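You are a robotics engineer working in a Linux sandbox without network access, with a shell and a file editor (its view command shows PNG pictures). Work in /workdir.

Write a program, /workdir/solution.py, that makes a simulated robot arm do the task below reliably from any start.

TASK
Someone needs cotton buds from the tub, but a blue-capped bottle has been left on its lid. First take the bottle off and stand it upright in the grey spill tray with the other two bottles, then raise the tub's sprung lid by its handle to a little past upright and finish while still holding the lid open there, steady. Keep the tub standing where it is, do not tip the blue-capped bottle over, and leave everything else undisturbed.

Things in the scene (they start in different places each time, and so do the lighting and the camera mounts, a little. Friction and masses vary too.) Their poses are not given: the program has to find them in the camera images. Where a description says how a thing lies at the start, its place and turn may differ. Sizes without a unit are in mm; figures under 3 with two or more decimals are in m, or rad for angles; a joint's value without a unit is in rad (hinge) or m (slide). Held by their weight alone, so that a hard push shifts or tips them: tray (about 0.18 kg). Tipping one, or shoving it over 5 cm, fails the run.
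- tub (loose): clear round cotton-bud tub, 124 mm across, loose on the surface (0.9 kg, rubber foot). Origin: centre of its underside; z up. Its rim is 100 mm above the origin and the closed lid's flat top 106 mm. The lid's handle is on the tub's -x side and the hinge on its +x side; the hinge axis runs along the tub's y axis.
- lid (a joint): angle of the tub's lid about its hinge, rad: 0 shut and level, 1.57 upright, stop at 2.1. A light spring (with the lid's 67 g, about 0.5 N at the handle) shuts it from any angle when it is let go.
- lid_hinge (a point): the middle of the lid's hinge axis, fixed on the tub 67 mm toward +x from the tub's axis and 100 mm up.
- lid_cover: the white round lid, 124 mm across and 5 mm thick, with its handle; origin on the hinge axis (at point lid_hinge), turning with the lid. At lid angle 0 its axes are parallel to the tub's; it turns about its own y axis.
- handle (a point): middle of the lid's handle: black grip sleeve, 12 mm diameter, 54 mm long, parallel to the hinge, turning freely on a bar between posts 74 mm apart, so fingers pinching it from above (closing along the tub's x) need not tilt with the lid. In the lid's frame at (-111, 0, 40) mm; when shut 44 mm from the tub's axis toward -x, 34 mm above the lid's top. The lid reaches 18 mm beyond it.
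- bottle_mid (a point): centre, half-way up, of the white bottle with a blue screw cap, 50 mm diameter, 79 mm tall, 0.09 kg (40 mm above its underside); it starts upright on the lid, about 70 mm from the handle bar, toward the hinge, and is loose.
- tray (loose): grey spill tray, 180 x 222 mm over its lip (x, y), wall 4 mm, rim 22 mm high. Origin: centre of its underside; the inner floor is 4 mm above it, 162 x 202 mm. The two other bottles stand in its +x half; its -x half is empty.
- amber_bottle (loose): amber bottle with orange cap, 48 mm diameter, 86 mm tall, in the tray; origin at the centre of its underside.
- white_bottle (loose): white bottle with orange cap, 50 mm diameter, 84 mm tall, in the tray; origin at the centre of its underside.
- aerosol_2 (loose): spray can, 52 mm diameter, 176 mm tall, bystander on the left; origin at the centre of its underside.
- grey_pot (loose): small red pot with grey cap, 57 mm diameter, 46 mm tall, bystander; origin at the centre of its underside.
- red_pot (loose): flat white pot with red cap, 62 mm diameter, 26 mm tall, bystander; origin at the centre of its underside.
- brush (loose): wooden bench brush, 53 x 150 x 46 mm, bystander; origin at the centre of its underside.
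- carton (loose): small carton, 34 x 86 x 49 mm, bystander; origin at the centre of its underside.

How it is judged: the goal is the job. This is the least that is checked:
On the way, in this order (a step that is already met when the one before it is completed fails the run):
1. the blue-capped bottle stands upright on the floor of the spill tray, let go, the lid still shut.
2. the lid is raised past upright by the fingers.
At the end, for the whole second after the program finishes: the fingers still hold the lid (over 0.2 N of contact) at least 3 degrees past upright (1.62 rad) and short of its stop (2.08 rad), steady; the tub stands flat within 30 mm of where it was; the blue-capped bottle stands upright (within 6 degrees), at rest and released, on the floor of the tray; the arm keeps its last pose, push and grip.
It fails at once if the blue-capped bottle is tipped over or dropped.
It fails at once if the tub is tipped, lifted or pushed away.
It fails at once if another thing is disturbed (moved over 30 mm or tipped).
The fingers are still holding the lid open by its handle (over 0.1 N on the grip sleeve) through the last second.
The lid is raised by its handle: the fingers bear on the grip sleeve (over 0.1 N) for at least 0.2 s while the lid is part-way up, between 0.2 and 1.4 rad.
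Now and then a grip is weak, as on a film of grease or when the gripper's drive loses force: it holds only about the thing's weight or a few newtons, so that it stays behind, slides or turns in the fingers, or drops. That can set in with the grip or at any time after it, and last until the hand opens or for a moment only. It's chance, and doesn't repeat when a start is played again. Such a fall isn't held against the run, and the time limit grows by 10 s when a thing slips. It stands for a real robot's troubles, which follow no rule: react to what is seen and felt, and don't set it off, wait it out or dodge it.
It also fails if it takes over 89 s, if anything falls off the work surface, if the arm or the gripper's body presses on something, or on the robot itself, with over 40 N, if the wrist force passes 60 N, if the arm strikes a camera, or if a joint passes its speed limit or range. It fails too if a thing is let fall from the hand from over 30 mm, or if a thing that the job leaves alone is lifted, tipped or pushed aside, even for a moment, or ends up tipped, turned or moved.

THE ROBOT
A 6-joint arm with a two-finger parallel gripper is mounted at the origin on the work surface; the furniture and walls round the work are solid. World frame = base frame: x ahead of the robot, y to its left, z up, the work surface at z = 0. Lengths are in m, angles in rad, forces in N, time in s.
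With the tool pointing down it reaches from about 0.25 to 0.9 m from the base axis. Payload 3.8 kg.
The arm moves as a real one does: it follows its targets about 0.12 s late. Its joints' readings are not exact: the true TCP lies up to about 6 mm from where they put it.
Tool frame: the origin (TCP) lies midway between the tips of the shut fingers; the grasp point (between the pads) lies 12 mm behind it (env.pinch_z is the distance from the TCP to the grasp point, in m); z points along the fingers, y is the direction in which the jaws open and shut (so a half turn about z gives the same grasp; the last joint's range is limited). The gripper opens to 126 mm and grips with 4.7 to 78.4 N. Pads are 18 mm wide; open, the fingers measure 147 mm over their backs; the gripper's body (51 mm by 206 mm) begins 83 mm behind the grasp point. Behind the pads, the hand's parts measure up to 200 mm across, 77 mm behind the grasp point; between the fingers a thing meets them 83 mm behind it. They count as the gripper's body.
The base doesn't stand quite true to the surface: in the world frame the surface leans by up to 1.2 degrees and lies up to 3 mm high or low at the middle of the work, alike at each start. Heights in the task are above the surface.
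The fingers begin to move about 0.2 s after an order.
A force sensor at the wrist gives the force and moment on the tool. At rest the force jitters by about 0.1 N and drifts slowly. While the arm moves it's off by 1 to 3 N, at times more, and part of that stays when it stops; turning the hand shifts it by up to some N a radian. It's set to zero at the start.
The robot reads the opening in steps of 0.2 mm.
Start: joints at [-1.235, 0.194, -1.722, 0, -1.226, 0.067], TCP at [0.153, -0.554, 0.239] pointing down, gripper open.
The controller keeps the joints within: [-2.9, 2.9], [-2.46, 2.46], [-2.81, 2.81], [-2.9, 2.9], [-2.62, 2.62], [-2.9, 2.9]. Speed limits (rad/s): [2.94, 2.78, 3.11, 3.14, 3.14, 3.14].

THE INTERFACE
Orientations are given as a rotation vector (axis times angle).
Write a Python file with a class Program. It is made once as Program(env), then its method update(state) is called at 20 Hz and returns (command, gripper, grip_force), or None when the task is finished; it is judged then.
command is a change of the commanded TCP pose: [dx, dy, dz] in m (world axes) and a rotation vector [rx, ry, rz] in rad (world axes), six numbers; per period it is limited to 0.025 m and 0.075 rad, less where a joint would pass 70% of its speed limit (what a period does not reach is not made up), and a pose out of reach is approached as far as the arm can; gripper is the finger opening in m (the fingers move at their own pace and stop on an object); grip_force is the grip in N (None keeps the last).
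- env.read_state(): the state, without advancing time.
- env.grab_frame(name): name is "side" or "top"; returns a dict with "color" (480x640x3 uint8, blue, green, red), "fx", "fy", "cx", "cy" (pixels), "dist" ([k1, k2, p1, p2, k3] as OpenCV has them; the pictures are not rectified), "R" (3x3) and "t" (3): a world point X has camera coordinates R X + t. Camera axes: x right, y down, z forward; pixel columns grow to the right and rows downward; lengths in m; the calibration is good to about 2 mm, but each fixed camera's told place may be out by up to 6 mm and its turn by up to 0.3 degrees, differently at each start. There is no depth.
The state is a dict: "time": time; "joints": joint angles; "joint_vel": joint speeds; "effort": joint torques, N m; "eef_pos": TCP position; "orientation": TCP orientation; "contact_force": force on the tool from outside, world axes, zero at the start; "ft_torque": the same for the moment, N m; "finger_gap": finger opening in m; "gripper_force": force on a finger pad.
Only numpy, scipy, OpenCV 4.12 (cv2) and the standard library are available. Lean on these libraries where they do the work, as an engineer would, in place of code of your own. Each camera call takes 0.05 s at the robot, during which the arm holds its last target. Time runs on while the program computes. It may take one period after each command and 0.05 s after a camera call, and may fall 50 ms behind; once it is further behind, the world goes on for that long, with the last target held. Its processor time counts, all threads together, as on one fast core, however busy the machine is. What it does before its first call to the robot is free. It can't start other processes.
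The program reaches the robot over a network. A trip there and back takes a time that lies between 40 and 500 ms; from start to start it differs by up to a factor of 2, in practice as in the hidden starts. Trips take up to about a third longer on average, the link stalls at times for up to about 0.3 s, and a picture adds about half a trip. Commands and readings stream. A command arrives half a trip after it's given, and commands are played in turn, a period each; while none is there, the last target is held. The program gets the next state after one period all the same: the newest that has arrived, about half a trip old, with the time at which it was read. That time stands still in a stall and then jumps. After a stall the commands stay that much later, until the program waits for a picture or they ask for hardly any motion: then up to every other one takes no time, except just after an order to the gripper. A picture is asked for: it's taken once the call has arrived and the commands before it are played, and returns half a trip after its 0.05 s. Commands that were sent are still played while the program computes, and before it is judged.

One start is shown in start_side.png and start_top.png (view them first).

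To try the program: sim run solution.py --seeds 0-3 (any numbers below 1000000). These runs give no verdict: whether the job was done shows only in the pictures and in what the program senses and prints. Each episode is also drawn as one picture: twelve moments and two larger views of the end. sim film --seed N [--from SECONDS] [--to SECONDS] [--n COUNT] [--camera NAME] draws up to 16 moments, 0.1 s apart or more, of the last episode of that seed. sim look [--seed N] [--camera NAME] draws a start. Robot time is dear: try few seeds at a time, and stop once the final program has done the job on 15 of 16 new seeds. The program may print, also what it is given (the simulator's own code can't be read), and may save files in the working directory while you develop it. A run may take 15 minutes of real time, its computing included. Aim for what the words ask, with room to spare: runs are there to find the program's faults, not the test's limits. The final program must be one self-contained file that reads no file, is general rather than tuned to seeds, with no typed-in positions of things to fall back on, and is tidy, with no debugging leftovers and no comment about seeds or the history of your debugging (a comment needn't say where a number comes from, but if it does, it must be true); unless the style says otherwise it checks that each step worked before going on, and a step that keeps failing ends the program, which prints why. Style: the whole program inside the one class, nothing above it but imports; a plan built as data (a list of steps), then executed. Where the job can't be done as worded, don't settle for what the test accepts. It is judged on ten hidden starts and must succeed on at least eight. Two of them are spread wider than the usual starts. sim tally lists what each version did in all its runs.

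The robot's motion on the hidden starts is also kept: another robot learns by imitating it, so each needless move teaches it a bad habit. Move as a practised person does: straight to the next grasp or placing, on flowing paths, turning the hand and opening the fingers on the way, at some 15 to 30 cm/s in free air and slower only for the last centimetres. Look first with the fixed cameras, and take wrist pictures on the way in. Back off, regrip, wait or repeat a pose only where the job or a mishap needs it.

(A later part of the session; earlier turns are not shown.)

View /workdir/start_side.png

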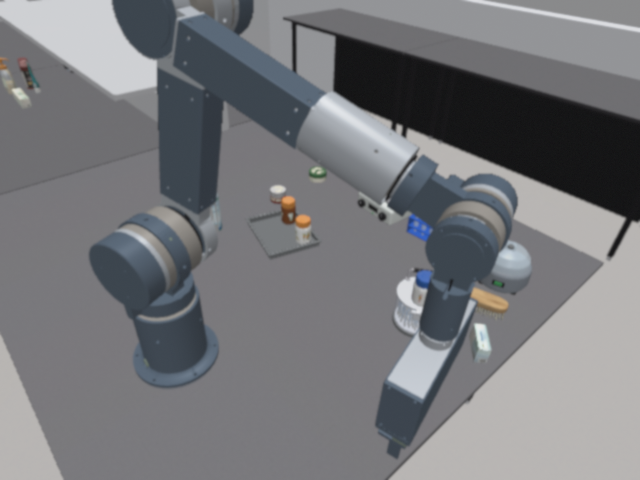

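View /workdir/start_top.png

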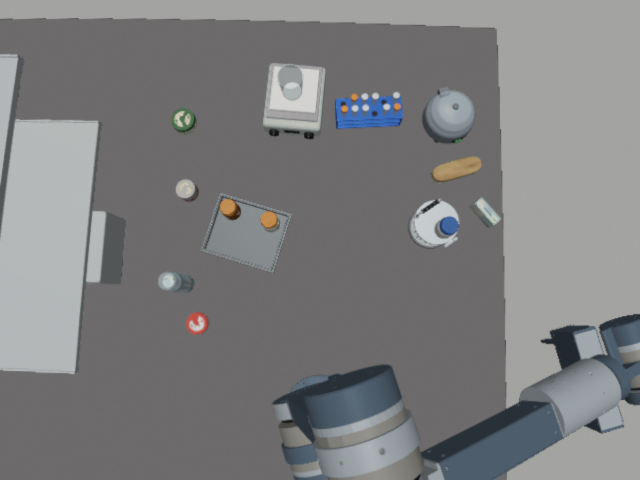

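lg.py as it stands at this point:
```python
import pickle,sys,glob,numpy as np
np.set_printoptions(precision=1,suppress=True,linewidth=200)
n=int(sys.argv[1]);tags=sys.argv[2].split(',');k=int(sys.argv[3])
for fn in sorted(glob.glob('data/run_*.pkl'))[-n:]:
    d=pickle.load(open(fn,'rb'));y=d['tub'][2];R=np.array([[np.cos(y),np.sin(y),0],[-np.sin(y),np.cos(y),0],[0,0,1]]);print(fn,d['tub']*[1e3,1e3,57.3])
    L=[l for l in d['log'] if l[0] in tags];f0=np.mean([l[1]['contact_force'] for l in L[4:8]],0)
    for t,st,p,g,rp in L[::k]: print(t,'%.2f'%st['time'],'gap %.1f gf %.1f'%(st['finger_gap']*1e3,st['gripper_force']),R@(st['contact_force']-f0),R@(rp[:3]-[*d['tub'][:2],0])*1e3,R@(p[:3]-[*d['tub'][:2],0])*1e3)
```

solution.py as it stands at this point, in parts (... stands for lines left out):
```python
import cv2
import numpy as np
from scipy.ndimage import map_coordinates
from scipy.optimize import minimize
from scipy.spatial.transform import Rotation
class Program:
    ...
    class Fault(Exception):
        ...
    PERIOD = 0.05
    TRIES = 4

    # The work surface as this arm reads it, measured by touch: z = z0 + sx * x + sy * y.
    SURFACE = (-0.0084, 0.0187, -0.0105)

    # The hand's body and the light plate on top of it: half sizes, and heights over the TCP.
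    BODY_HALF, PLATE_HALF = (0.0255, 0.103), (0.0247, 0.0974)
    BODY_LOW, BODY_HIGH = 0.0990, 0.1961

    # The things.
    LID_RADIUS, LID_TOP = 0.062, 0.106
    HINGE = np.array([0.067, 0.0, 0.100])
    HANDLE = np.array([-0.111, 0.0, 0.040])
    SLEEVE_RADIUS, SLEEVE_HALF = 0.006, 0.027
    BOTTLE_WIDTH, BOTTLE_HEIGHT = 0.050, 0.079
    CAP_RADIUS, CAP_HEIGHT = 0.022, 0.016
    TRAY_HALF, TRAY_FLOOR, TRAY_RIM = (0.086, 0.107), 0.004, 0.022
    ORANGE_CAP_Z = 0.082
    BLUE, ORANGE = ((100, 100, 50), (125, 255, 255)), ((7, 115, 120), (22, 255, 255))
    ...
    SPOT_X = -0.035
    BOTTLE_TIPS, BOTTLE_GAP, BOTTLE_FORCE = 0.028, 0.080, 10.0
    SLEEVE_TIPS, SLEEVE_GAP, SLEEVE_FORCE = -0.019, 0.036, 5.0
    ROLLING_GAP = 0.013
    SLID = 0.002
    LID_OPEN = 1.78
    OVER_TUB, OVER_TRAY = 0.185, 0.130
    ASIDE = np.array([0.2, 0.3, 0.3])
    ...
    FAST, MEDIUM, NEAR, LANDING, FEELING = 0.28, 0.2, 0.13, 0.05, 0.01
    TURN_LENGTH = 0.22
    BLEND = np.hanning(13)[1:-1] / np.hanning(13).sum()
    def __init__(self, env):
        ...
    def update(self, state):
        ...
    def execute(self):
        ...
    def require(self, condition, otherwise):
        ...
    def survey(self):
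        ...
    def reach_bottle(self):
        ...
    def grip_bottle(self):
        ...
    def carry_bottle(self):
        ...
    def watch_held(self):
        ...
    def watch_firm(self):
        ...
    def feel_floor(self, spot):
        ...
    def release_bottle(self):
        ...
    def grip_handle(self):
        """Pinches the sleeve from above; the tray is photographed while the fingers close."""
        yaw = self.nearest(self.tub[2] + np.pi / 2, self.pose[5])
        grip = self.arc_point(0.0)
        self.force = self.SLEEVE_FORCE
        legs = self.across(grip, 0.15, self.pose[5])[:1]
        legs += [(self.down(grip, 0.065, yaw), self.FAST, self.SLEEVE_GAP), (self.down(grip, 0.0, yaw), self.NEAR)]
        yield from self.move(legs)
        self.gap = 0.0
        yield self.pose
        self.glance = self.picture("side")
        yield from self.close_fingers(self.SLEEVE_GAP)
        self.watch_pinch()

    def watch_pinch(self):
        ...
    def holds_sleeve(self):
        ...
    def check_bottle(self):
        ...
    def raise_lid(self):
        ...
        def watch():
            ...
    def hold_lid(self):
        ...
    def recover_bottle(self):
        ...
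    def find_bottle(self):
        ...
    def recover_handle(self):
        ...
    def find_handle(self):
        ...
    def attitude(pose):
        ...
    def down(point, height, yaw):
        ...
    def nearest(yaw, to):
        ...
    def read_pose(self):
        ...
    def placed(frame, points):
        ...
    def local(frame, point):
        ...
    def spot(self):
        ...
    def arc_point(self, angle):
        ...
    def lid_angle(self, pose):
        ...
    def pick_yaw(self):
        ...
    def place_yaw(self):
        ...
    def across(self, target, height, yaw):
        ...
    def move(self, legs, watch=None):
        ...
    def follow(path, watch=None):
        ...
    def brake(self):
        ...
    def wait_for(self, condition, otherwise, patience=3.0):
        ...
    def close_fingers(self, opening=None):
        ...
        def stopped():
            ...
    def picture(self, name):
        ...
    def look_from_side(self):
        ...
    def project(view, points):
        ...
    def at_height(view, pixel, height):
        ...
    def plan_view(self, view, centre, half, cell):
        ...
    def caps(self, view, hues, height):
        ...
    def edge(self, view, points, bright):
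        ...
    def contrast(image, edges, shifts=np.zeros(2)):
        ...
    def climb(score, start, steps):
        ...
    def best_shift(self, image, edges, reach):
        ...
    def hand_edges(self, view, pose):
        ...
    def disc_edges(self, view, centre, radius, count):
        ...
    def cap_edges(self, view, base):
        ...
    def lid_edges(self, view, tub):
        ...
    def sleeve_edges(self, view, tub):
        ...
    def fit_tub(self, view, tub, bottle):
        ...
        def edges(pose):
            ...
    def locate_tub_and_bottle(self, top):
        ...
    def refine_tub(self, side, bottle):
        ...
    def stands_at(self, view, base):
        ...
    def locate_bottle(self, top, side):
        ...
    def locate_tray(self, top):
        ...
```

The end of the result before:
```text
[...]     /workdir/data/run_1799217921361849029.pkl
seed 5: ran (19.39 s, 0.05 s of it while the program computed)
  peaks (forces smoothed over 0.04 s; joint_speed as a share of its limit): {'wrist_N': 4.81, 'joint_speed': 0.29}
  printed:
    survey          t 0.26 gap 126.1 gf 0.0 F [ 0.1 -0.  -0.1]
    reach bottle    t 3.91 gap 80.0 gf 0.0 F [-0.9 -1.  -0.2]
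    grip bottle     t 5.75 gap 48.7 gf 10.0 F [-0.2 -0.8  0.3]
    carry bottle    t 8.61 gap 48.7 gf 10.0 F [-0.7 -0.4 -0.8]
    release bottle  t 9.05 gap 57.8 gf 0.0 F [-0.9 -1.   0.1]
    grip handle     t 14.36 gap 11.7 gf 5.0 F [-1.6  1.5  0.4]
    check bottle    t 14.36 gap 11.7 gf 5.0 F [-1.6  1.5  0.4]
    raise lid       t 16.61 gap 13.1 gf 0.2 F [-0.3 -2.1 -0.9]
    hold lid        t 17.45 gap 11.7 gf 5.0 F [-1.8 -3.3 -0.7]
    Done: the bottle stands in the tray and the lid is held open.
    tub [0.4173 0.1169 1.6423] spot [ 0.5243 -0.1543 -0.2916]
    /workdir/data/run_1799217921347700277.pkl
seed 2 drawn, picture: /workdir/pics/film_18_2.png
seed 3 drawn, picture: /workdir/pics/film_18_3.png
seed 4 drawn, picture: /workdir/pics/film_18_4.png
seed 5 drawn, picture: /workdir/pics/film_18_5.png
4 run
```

```bash
cd /workdir; cat > an.py <<'E'
import pickle,sys,glob,numpy as np
np.set_printoptions(precision=1,suppress=True,linewidth=200)
for fn in sorted(glob.glob('data/run_*.pkl'))[-int(sys.argv[1]):]:
    d=pickle.load(open(fn,'rb'));y=d['tub'][2];R=np.array([[np.cos(y),np.sin(y),0],[-np.sin(y),np.cos(y),0],[0,0,1]])
    L=[l for l in d['log'] if l[0]=='grip handle']
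    i=next(i for i,l in enumerate(L) if l[1]['gripper_force']>.15)
    F=R@(np.mean([l[1]['contact_force'] for l in L[i+1:i+4]],0)-np.mean([l[1]['contact_force'] for l in L[i-5:i-1]],0))
    x=(R@(L[i][4][:3]-[*d['tub'][:2],0]))[0]*1e3+44
    off=-np.sign(F[0])*(L[i][1]['finger_gap']*1e3-12)/2
    az=np.arctan2(d['tub'][1]+.75,d['tub'][0]+.25)
    print(fn,d['tub']*[1e3,1e3,57.3],'contact gap %.1f'%(L[i][1]['finger_gap']*1e3),F,'hand off %.1f read off %.1f vision err %.1f  cos %.2f sin %.2f'%(off,x,off-x,np.cos(y-az),np.sin(y-az)))
    print('  gf',np.array([l[1]['gripper_force'] for l in d['log'] if l[0]=='raise lid']).round(2).tolist())
    C=[l for l in d['log'] if l[0] in('carry bottle','release bottle')]
    print('  gap',[round(l[1]['finger_gap']*1e3,1) for l in C[::3]])
    C=C[-14:]+L[:6]
    print('  z,Fz',[(round(float(l[4][2])*1e3,1),round(float(l[1]['contact_force'][2]),1)) for l in C])
E
python3 an.py 4
```

View /workdir/pics/film_18_4.png

```text
data/run_1799217921342711832.pkl [531.1 240.8 -14.5] contact gap 13.2 [-2.2  0.2  0.4] hand off 0.6 read off 1.4 vision err -0.7  cos 0.40 sin -0.92
  gf [5.0, 5.0, 5.0, 5.0, 5.0, 5.0, 5.0, 5.0, 0.34, 0.34, 0.43, 0.48, 0.19, 0.0, 0.02, 1.38, 1.32, 1.18, 0.86, 0.49, 0.46, 0.26, 0.23, 0.23, 0.26, 0.4, 0.41, 0.4, 0.38, 0.36, 0.33, 0.32, 0.3, 0.29, 0.28, 0.27, 0.26, 0.26, 0.25, 0.24, 0.24, 0.23, 0.23, 0.22, 0.21]
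  gap [48.3, 48.3, 48.3, 48.3, 48.3, 48.3, 48.3, 48.3, 48.3, 48.3, 48.3, 48.3, 48.3, 48.3, 48.3, 48.3, 48.3, 48.3, 48.3, 48.3, 48.3, 48.3, 48.3, 49.2]
  z,Fz [(67.4, -2.7), (58.3, -2.7), (51.6, -1.8), (46.9, -1.8), (41.5, -2.1), (38.1, -1.6), (36.1, -2.0), (34.6, -1.9), (33.5, -1.7), (33.1, -1.5), (32.8, -1.3), (32.6, -1.3), (32.5, -1.6), (32.4, -0.3), (32.3, -0.1), (32.3, -0.2), (32.2, -0.3), (32.1, -0.1), (32.0, -0.1), (32.0, -0.2)]
data/run_1799217921347700277.pkl [417.3 116.9  94.1] contact gap 14.8 [ 2.1  0.1 -0.3] hand off -1.4 read off 1.6 vision err -2.9  cos 0.75 sin 0.67
  gf [4.99, 4.99, 4.99, 4.99, 4.99, 4.99, 4.99, 4.99, 1.85, 1.76, 1.72, 0.2, 0.0, 0.8, 1.44, 1.02, 0.82, 0.7, 0.62, 0.62, 0.62, 0.55, 0.47, 0.44, 0.46, 0.45, 0.45, 0.42, 0.39, 0.36, 0.27, 0.26, 0.25, 0.26, 0.3, 0.29, 0.28, 0.27, 0.26, 0.25, 0.25, 0.25, 0.23, 0.22, 0.22]
  gap [48.7, 48.7, 48.7, 48.7, 48.7, 48.7, 48.7, 48.7, 48.7, 48.7, 48.7, 48.7, 48.7, 48.7, 48.7, 48.7, 48.7, 48.7, 48.7, 48.7, 48.7, 48.7]
  z,Fz [(57.5, -1.2), (51.1, -2.5), (44.8, -2.1), (40.6, -1.4), (37.6, -1.7), (35.6, -0.8), (34.4, -1.0), (33.7, -0.9), (33.3, -0.8), (33.1, -0.7), (33.0, -0.7), (32.9, -0.7), (32.7, -0.5), (32.6, 0.1), (32.5, 0.1), (32.4, 0.2), (32.3, 0.4), (32.3, 0.4), (32.2, 0.4), (32.2, 0.3)]
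data/run_1799217921357678605.pkl [ 512.9 -134.5  -15.6] contact gap 12.0 [-0.9  0.   0.4] hand off 0.0 read off 1.7 vision err -1.6  cos 0.58 sin -0.81
  gf [5.0, 5.0, 5.0, 5.0, 5.0, 5.0, 5.0, 5.0, 5.0, 5.0, 1.14, 0.0, 0.0, 0.0, 0.0, 0.39, 0.42, 1.64, 1.44, 0.97, 0.75, 0.39, 0.27, 0.23, 0.26, 0.28, 0.39, 0.4, 0.38, 0.37, 0.35, 0.33, 0.32, 0.31, 0.3, 0.29, 0.28, 0.27, 0.26, 0.26, 0.25, 0.25, 0.25, 0.25, 0.2]
  gap [49.0, 49.0, 49.0, 49.0, 49.0, 49.0, 49.0, 49.0, 49.0, 49.0, 49.0, 49.0, 49.0, 49.0, 49.0, 49.0, 49.0, 49.0, 49.0, 49.0, 49.0, 49.0, 49.0]
  z,Fz [(53.9, -1.7), (49.7, -1.8), (42.7, -2.3), (38.9, -1.7), (36.4, -1.4), (35.0, -1.7), (33.8, -1.4), (33.3, -1.4), (33.1, -1.4), (32.9, -0.3), (32.9, 0.2), (32.9, 0.3), (32.8, 2.5), (32.8, 0.5), (32.6, 0.2), (32.5, -0.1), (32.3, 0.1), (32.0, 0.1), (31.9, 0.0), (31.8, -0.1)]
data/run_1799217921361849029.pkl [ 520.6 -221.4 -147.2] contact gap 22.7 [-2.  -0.2  0.9] hand off 5.4 read off 0.2 vision err 5.2  cos -1.00 sin 0.03
  gf [4.98, 4.98, 4.98, 4.98, 4.98, 4.98, 4.98, 4.98, 0.34, 0.36, 0.51, 0.94, 1.09, 1.87, 1.87, 0.41, 0.21, 0.2, 0.22, 0.32, 0.53, 0.48, 0.3, 0.27, 0.26, 0.26, 0.26, 0.27, 0.27, 0.31, 0.32, 0.31, 0.3, 0.29, 0.28, 0.28, 0.27, 0.26, 0.26, 0.27, 0.25, 0.24, 0.25, 0.29, 0.31]
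  gap [49.0, 47.5, 47.5, 47.5, 47.5, 47.5, 47.5, 47.5, 47.5, 47.5, 47.5, 47.5, 47.5, 47.5, 47.5, 47.5, 47.5, 47.5, 47.5, 47.5, 47.5, 47.5, 47.5, 47.5, 47.5, 47.5, 47.5, 51.1]
  z,Fz [(57.4, -1.5), (51.0, -1.6), (44.7, -1.9), (41.2, -1.3), (38.0, -1.9), (36.1, 18.6), (35.2, 19.4), (34.9, 19.8), (34.8, 21.5), (34.8, 20.4), (34.8, 20.3), (34.8, 20.2), (34.8, 20.4), (34.5, -0.1), (34.1, -0.4), (33.6, 0.1), (33.2, 0.6), (32.9, 0.8), (32.6, 0.5), (32.4, 0.3)]
```

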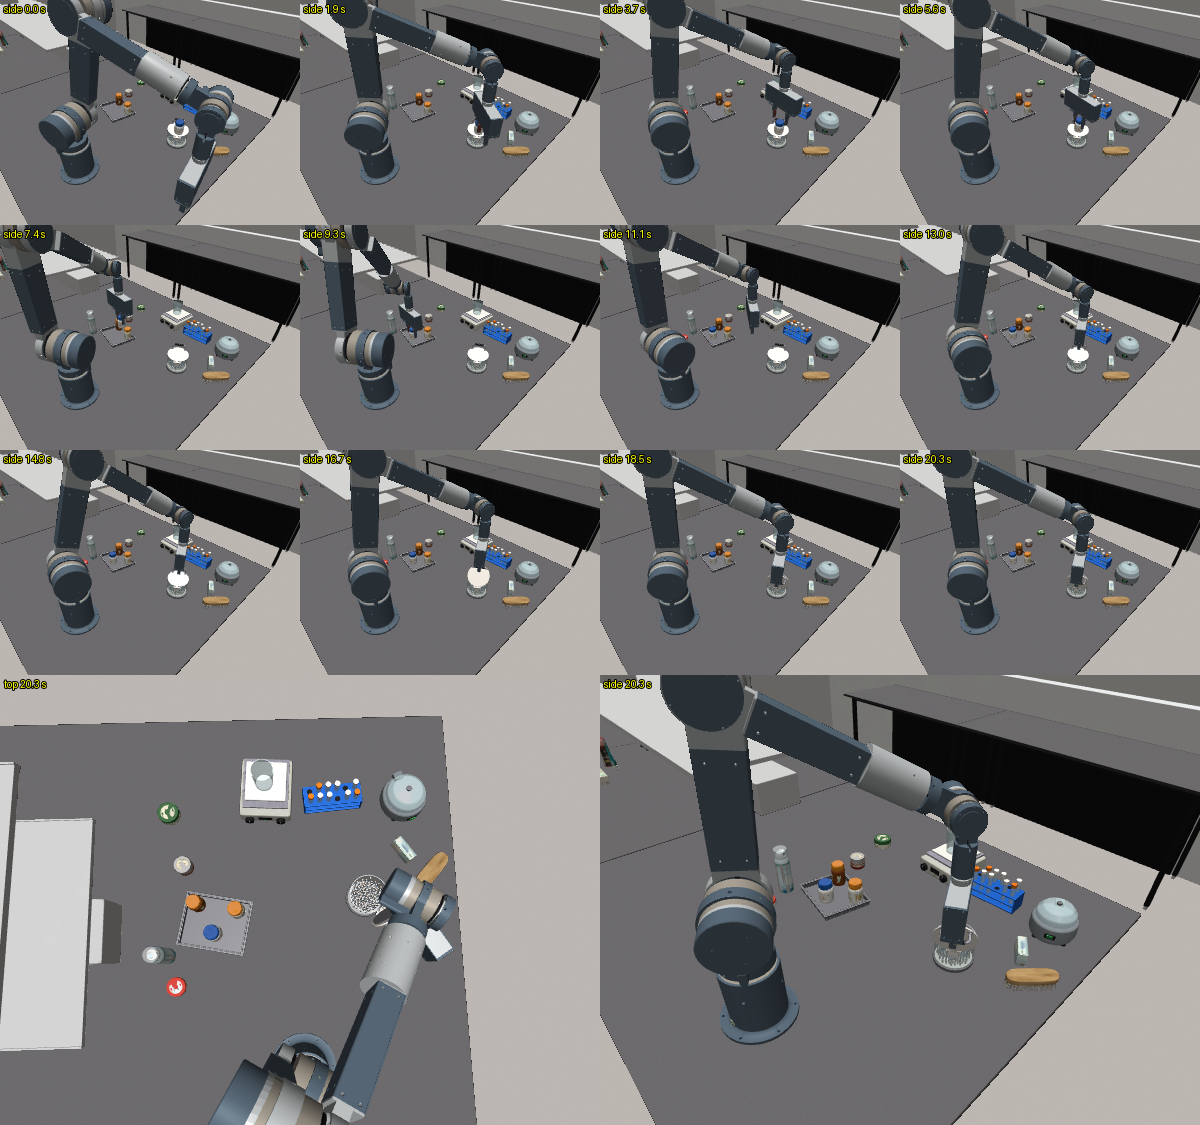

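```bash
cd /workdir; python3 lg.py 1 "grip bottle,carry bottle" 1 | sed -n 25,62p; sim film --seed 4 --from 4.4 --to 9.0 --n 12 --camera side
```

```text
grip bottle 3.97 gap 80.0 gf 0.0 [ 0.8  0.8 -1.3] [ 24.7   5.4 155.4] [ 24.9   4.4 134. ]
grip bottle 3.97 gap 80.0 gf 0.0 [ 0.8  0.8 -1.3] [ 24.7   5.4 155.4] [ 24.9   4.4 134. ]
grip bottle 3.97 gap 80.0 gf 0.0 [ 0.8  0.8 -1.3] [ 24.7   5.4 155.4] [ 24.9   4.4 134. ]
grip bottle 4.22 gap 80.0 gf 0.0 [-0.2  0.5 -0.9] [ 25.1   4.7 136. ] [ 24.9   4.4 134. ]
grip bottle 4.27 gap 80.0 gf 0.0 [ 0.   0.3 -0.9] [ 25.    4.9 135.7] [ 24.9   4.4 134. ]
grip bottle 4.32 gap 80.0 gf 0.0 [ 0.2  0.3 -0.8] [ 24.8   5.1 135.7] [ 24.9   4.4 134. ]
grip bottle 4.38 gap 80.0 gf 0.0 [ 0.1  0.2 -0.4] [ 24.5   5.6 135.8] [ 24.9   4.4 134. ]
grip bottle 4.42 gap 80.0 gf 0.0 [-0.2  0.4 -0.1] [ 24.2   6.  135.8] [ 24.9   4.4 134. ]
grip bottle 4.47 gap 80.0 gf 0.0 [ 0.  -0.  -0.3] [ 24.    6.3 135.8] [ 24.9   4.4 134. ]
grip bottle 4.52 gap 80.0 gf 0.0 [-0.  -0.1 -0.1] [ 24.    6.3 135.6] [ 24.9   4.4 134. ]
grip bottle 4.56 gap 80.0 gf 0.0 [-0.2 -0.5 -0.8] [ 24.1   6.1 135.2] [ 24.9   4.4 134. ]
grip bottle 4.61 gap 80.0 gf 0.0 [-0.2  0.  -0.3] [ 24.3   5.8 134.7] [ 24.9   4.4 134. ]
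grip bottle 4.67 gap 73.8 gf 0.0 [-0.2 -0.  -0.6] [ 24.5   5.5 134.2] [ 24.9   4.4 134. ]
grip bottle 4.72 gap 64.3 gf 0.0 [ 0.   0.  -0.5] [ 24.6   5.5 134.1] [ 24.9   4.4 134. ]
grip bottle 4.77 gap 53.8 gf 0.0 [ 0.   0.2 -0.1] [ 24.6   5.4 134. ] [ 24.9   4.4 134. ]
grip bottle 4.82 gap 49.0 gf 10.0 [-0.1  0.1  0.1] [ 24.6   5.5 134. ] [ 24.9   4.4 134. ]
grip bottle 4.87 gap 49.0 gf 10.0 [-0.2  0.1 -0. ] [ 24.6   5.5 134. ] [ 24.9   4.4 134. ]
carry bottle 4.92 gap 49.0 gf 10.0 [-0.   0.3 -0. ] [ 24.6   5.5 134. ] [ 24.9   4.4 134.1]
carry bottle 4.97 gap 49.0 gf 10.0 [-0.   0.1 -0.1] [ 24.6   5.5 134. ] [ 24.9   4.4 134.6]
carry bottle 5.02 gap 48.5 gf 9.5 [-0.1  0.1 -0.1] [ 24.6   5.5 134. ] [ 24.9   4.4 136. ]
carry bottle 5.08 gap 47.5 gf 10.0 [-0.  -0.  -0.4] [ 24.6   5.4 134. ] [ 24.9   4.4 138.6]
carry bottle 5.12 gap 47.5 gf 10.0 [-0.1  0.1 -0.5] [ 24.6   5.5 134. ] [ 24.9   4.4 142.8]
carry bottle 5.16 gap 47.5 gf 10.0 [-0.1  0.1 -0.5] [ 24.6   5.5 134. ] [ 24.9   4.4 148.6]
carry bottle 5.22 gap 47.5 gf 10.0 [-0.1  0.1 -0.6] [ 24.6   5.5 134. ] [ 24.9   4.4 156. ]
carry bottle 5.27 gap 47.5 gf 10.0 [-0.1  0.1 -0.5] [ 24.6   5.4 134. ] [ 24.9   4.4 164.6]
carry bottle 5.33 gap 47.5 gf 10.0 [-0.1 -0.  -0.5] [ 24.6   5.4 134. ] [ 24.8   4.2 173.9]
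carry bottle 5.38 gap 47.5 gf 10.0 [-0.1 -0.1 -0.4] [ 24.6   5.4 134. ] [ 24.5   3.4 183.1]
carry bottle 5.42 gap 47.5 gf 10.0 [-0.5  0.5 -2.1] [ 25.2   4.6 134.1] [ 23.7   1.5 191.4]
carry bottle 5.47 gap 47.5 gf 10.0 [ 0.9 -0.3 -3.3] [ 26.9   2.2 135.7] [ 22.1  -2.  198.3]
carry bottle 5.52 gap 47.5 gf 10.0 [-0.1 -0.7 -4.5] [ 27.9   1.  140.4] [ 19.7  -7.6 203.4]
carry bottle 5.56 gap 47.5 gf 10.0 [-0.5 -0.3 -3.3] [ 27.8   1.1 146.7] [ 16.4 -15.2 206.6]
carry bottle 5.62 gap 47.5 gf 10.0 [-0.3  0.1 -1.9] [ 26.7   2.7 160. ] [ 12.3 -24.9 208. ]
carry bottle 5.67 gap 47.5 gf 10.0 [-0.5  1.2  0.1] [ 26.    3.8 170.5] [  7.4 -36.  208.1]
carry bottle 5.72 gap 47.5 gf 10.0 [-0.1  1.5  1. ] [ 25.7   4.2 178.8] [  2.2 -48.2 207.3]
carry bottle 5.78 gap 47.5 gf 10.0 [1.4 1.6 0.5] [ 25.8   3.5 189. ] [ -3.3 -60.8 206.1]
carry bottle 5.82 gap 47.5 gf 10.0 [2.  2.1 0.3] [ 25.1   1.3 195.1] [ -8.8 -73.6 204.7]
carry bottle 5.88 gap 47.5 gf 10.0 [ 2.1  1.7 -0.8] [ 21.6  -3.7 202.7] [-14.3 -86.4 203.3]
carry bottle 5.92 gap 47.5 gf 10.0 [ 1.7  2.4 -0.8] [ 16.5  -9.8 207.8] [-19.9 -99.2 202. ]
picture: /workdir/pics/part_0_4.png
```

View /workdir/pics/part_0_4.png

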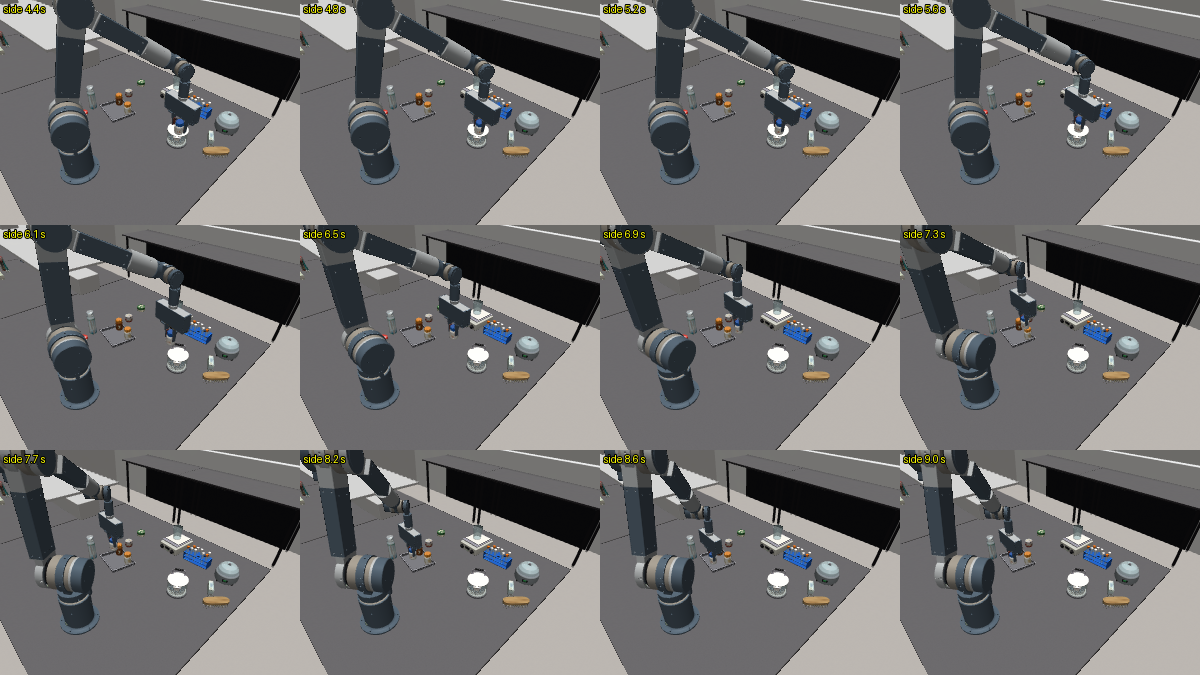

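```bash
cd /workdir; sed -i 's/BODY_LOW, BODY_HIGH = 0.0990, 0.1961/BODY_LOW, BODY_HIGH = 0.1018, 0.1989/' solution.py; sed 's/^        self.gap = 0.0$/        self.gap = 0.022/' solution.py | cat - dbg.txt slow.txt > dev.py; sim run dev.py --seeds 6-10 | grep -v -E "^    (survey|reach|check|release)"; python3 an.py 5
```

```text
seed 6: stopped at 3.75 s: the program stopped with an error, or used up its computing time (3.75 s)
  peaks (forces smoothed over 0.04 s; joint_speed as a share of its limit): {'wrist_N': 0.02, 'joint_speed': 0.0}
  printed:
    Traceback (most recent call last):
      File "/workdir/dev.py", line 651, in update
        print('tub',s.tub.round(4),'spot',s.tray.round(4))
                    ^^^^^^^^^^^
    AttributeError: 'NoneType' object has no attribute 'round'
    0.3 s, survey: no tub with a blue-capped bottle on it is seen
    0.9 s, survey: no tub with a blue-capped bottle on it is seen
    1.8 s, survey: no tub with a blue-capped bottle on it is seen
    2.5 s, survey: no tub with a blue-capped bottle on it is seen
    Stopped: 'survey' failed 4 times.
seed 7: ran (20.67 s, 0.05 s of it while the program computed)
  peaks (forces smoothed over 0.04 s; joint_speed as a share of its limit): {'wrist_N': 5.65, 'joint_speed': 0.26}
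  printed:
    grip bottle     t 5.96 gap 49.2 gf 10.0 F [-2.1  0.8  0.1]
    carry bottle    t 9.11 gap 49.2 gf 10.0 F [-1.8  0.8 -2.1]
    grip handle     t 15.59 gap 11.2 gf 4.9 F [-5.4 -0.3  0.5]
    raise lid       t 17.82 gap 13.1 gf 0.2 F [-2.1 -0.7 -1.2]
    hold lid        t 18.69 gap 11.7 gf 5.0 F [-6.  -1.3 -3.6]
    Done: the bottle stands in the tray and the lid is held open.
    tub [ 0.4729  0.1657 -0.0741] spot [ 0.4483 -0.2058  0.2   ]
    /workdir/data/run_1799218088545962832.pkl
seed 8: ran (21.38 s, 0.06 s of it while the program computed)
  peaks (forces smoothed over 0.04 s; joint_speed as a share of its limit): {'wrist_N': 5.78, 'joint_speed': 0.39}
  printed:
    grip bottle     t 5.56 gap 48.8 gf 10.0 F [3.9 0.2 0.3]
    carry bottle    t 9.07 gap 48.8 gf 10.0 F [ 3.7 -0.2 -1. ]
    grip handle     t 15.98 gap 11.7 gf 5.0 F [ 6.6  1.1 -0.3]
    raise lid       t 18.24 gap 13.1 gf 0.2 F [5.2 2.6 0.3]
    hold lid        t 19.13 gap 11.7 gf 5.0 F [ 2.8  3.9 -2.9]
    Done: the bottle stands in the tray and the lid is held open.
    tub [ 0.6074 -0.2267 -0.5887] spot [ 0.5379  0.2224 -0.0916]
    /workdir/data/run_1799218087251896764.pkl
seed 9: ran (20.92 s)
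  peaks (forces smoothed over 0.04 s; joint_speed as a share of its limit): {'wrist_N': 4.96, 'joint_speed': 0.23}
  printed:
    grip bottle     t 6.11 gap 48.3 gf 10.0 F [-1.3  2.  -0.1]
    carry bottle    t 9.21 gap 48.3 gf 10.0 F [-1.3  2.1 -1.5]
    grip handle     t 15.61 gap 11.7 gf 5.0 F [-0.7  0.4  0.1]
    raise lid       t 17.86 gap 13.1 gf 0.2 F [-2.3  1.5 -0.8]
    hold lid        t 18.73 gap 11.7 gf 5.0 F [-1.9  0.4 -1.1]
    Done: the bottle stands in the tray and the lid is held open.
    tub [0.5994 0.0997 2.8002] spot [ 0.5948 -0.254   0.25  ]
    /workdir/data/run_1799218087199104928.pkl
seed 10: ran (20.09 s, 0.07 s of it while the program computed)
  peaks (forces smoothed over 0.04 s; joint_speed as a share of its limit): {'wrist_N': 5.21, 'joint_speed': 0.36}
  printed:
    grip bottle     t 4.84 gap 49.2 gf 10.0 F [ 0.1 -1.2  0.4]
    carry bottle    t 8.32 gap 49.2 gf 10.0 F [ 0.  -1.3 -0.4]
    grip handle     t 14.92 gap 11.7 gf 5.0 F [ 0.7 -0.5  0.6]
    raise lid       t 17.18 gap 13.1 gf 0.2 F [ 0.3 -1.4  1.8]
    hold lid        t 18.02 gap 11.7 gf 5.0 F [-0.6  0.  -3.8]
    Done: the bottle stands in the tray and the lid is held open.
    tub [ 0.4964 -0.3043 -0.7847] spot [0.4999 0.1627 0.2   ]
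    /workdir/data/run_1799218115779243844.pkl
seed 6 drawn, picture: /workdir/pics/film_23_6.png
seed 7 drawn, picture: /workdir/pics/film_23_7.png
seed 8 drawn, picture: /workdir/pics/film_23_8.png
seed 9 drawn, picture: /workdir/pics/film_23_9.png
seed 10 drawn, picture: /workdir/pics/film_23_10.png
5 run
data/run_1799217921361849029.pkl [ 520.6 -221.4 -147.2] contact gap 22.7 [-2.  -0.2  0.9] hand off 5.4 read off 0.2 vision err 5.2  cos -1.00 sin 0.03
  gf [4.98, 4.98, 4.98, 4.98, 4.98, 4.98, 4.98, 4.98, 0.34, 0.36, 0.51, 0.94, 1.09, 1.87, 1.87, 0.41, 0.21, 0.2, 0.22, 0.32, 0.53, 0.48, 0.3, 0.27, 0.26, 0.26, 0.26, 0.27, 0.27, 0.31, 0.32, 0.31, 0.3, 0.29, 0.28, 0.28, 0.27, 0.26, 0.26, 0.27, 0.25, 0.24, 0.25, 0.29, 0.31]
  gap [49.0, 47.5, 47.5, 47.5, 47.5, 47.5, 47.5, 47.5, 47.5, 47.5, 47.5, 47.5, 47.5, 47.5, 47.5, 47.5, 47.5, 47.5, 47.5, 47.5, 47.5, 47.5, 47.5, 47.5, 47.5, 47.5, 47.5, 51.1]
  z,Fz [(57.4, -1.5), (51.0, -1.6), (44.7, -1.9), (41.2, -1.3), (38.0, -1.9), (36.1, 18.6), (35.2, 19.4), (34.9, 19.8), (34.8, 21.5), (34.8, 20.4), (34.8, 20.3), (34.8, 20.2), (34.8, 20.4), (34.5, -0.1), (34.1, -0.4), (33.6, 0.1), (33.2, 0.6), (32.9, 0.8), (32.6, 0.5), (32.4, 0.3)]
data/run_1799218087199104928.pkl [599.4  99.7 160.5] contact gap 13.2 [-2.   0.1  0.1] hand off 0.6 read off 0.5 vision err 0.1  cos -0.43 sin 0.90
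  gf [5.0, 5.0, 5.0, 5.0, 5.0, 5.0, 5.0, 5.0, 5.0, 1.2, 0.29, 0.47, 0.43, 1.1, 1.22, 1.44, 0.75, 0.55, 0.3, 0.29, 0.3, 0.32, 0.5, 0.49, 0.48, 0.46, 0.43, 0.41, 0.39, 0.37, 0.35, 0.35, 0.31, 0.31, 0.28, 0.28, 0.28, 0.28, 0.27, 0.25, 0.25, 0.24, 0.24, 0.24, 0.23]
  gap [48.3, 48.3, 48.3, 48.3, 48.3, 48.3, 48.3, 48.3, 48.3, 48.3, 48.3, 48.3, 48.3, 48.3, 48.3, 48.3, 48.3, 48.3, 48.3, 48.3, 48.3, 48.3, 48.3, 48.3]
  z,Fz [(56.6, -2.5), (49.7, -2.8), (44.0, -2.5), (40.3, -2.1), (37.2, -1.5), (34.9, -1.9), (34.1, -2.2), (33.3, -2.0), (33.0, -1.9), (32.8, -1.8), (32.7, -1.6), (32.6, -1.5), (32.5, -1.4), (32.4, -1.3), (32.3, -0.1), (32.2, -0.1), (32.2, -0.1), (32.1, 0.0), (32.1, -0.1), (32.0, -0.3)]
data/run_1799218087251896764.pkl [ 607.4 -226.7  -33.7] contact gap 12.9 [ 2.2 -0.6  0. ] hand off -0.5 read off 1.2 vision err -1.7  cos 0.42 sin -0.91
  gf [4.99, 4.99, 4.99, 4.99, 4.99, 4.99, 4.99, 4.99, 4.99, 4.99, 4.99, 0.16, 0.0, 0.0, 0.0, 0.87, 0.0, 1.4, 1.65, 1.23, 0.92, 0.6, 0.27, 0.26, 0.28, 0.3, 0.43, 0.43, 0.4, 0.38, 0.37, 0.35, 0.33, 0.33, 0.33, 0.3, 0.29, 0.28, 0.25, 0.25, 0.26, 0.26, 0.25, 0.25, 0.24]
  gap [48.8, 48.8, 48.8, 48.8, 48.8, 48.8, 48.8, 48.8, 48.8, 48.8, 48.8, 48.8, 48.8, 48.8, 48.8, 48.8, 48.8, 48.8, 48.8, 48.8, 48.8, 48.8, 48.8, 48.8, 48.8, 48.8, 48.8]
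  z,Fz [(56.1, -1.8), (49.7, -1.4), (43.6, -1.6), (39.3, -1.0), (36.7, -1.2), (35.6, -1.3), (34.4, -1.8), (33.7, -1.4), (33.4, 1.9), (33.4, 4.0), (33.4, 3.3), (33.4, 3.4), (33.4, 3.4), (33.3, 0.6), (33.1, 0.0), (32.8, 0.2), (32.5, 0.7), (32.3, 0.1), (32.1, 0.4), (32.0, 0.2)]
data/run_1799218088545962832.pkl [472.9 165.7  -4.2] contact gap 15.1 [-2.1  0.2  0.2] hand off 1.6 read off 1.8 vision err -0.2  cos 0.56 sin -0.83
  gf [4.86, 4.86, 4.86, 4.86, 4.86, 4.86, 4.86, 4.86, 4.86, 0.23, 0.33, 0.37, 0.18, 0.22, 0.64, 1.36, 1.38, 1.07, 0.55, 0.46, 0.27, 0.23, 0.23, 0.27, 0.41, 0.42, 0.41, 0.39, 0.36, 0.34, 0.32, 0.31, 0.3, 0.29, 0.28, 0.27, 0.26, 0.25, 0.24, 0.24, 0.23, 0.22, 0.22, 0.21, 0.21]
  gap [49.2, 49.2, 49.2, 49.2, 49.2, 49.2, 49.2, 49.2, 49.2, 49.2, 49.2, 49.2, 49.2, 49.2, 49.2, 49.2, 49.2, 49.2, 49.2, 49.2, 49.2, 49.2, 49.2, 49.2]
  z,Fz [(57.4, -1.0), (51.2, -1.1), (45.8, -0.8), (43.6, -0.9), (38.4, -1.5), (36.2, -2.1), (35.1, -1.1), (34.0, -1.1), (33.5, -1.1), (33.2, -0.6), (33.0, -0.8), (32.9, -0.7), (32.7, -0.7), (32.6, 0.1), (32.5, 0.1), (32.4, 0.2), (32.3, 0.3), (32.2, 0.1), (32.2, 0.0), (32.1, 0.0)]
data/run_1799218115779243844.pkl [ 496.4 -304.3  -45. ] contact gap 12.0 [-1.1  0.2  0.3] hand off 0.0 read off 0.8 vision err -0.8  cos 0.25 sin -0.97
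  gf [5.0, 5.0, 5.0, 5.0, 5.0, 5.0, 5.0, 5.0, 5.0, 5.0, 0.01, 0.0, 0.0, 0.0, 0.0, 0.0, 1.38, 1.68, 1.4, 0.96, 0.67, 0.39, 0.23, 0.22, 0.23, 0.26, 0.29, 0.39, 0.38, 0.37, 0.35, 0.34, 0.32, 0.31, 0.3, 0.29, 0.28, 0.27, 0.26, 0.26, 0.25, 0.24, 0.24, 0.23, 0.21]
  gap [49.2, 49.2, 49.2, 49.2, 49.2, 49.2, 49.2, 49.2, 49.2, 49.2, 49.2, 49.2, 49.2, 49.2, 49.2, 49.2, 49.2, 49.2, 49.2, 49.2, 49.2, 49.2, 49.2, 49.2, 49.2, 49.2, 49.2]
  z,Fz [(64.1, -0.1), (57.8, -0.7), (48.4, -0.4), (44.2, -0.6), (40.8, -0.4), (37.3, -1.2), (35.6, -0.8), (34.1, -0.6), (33.5, -1.0), (33.0, -0.2), (32.8, -0.1), (32.7, -0.2), (32.7, 0.8), (32.6, 0.3), (32.5, -0.1), (32.4, 0.1), (32.3, 0.2), (32.2, 0.2), (32.2, 0.3), (32.1, 0.4)]
```

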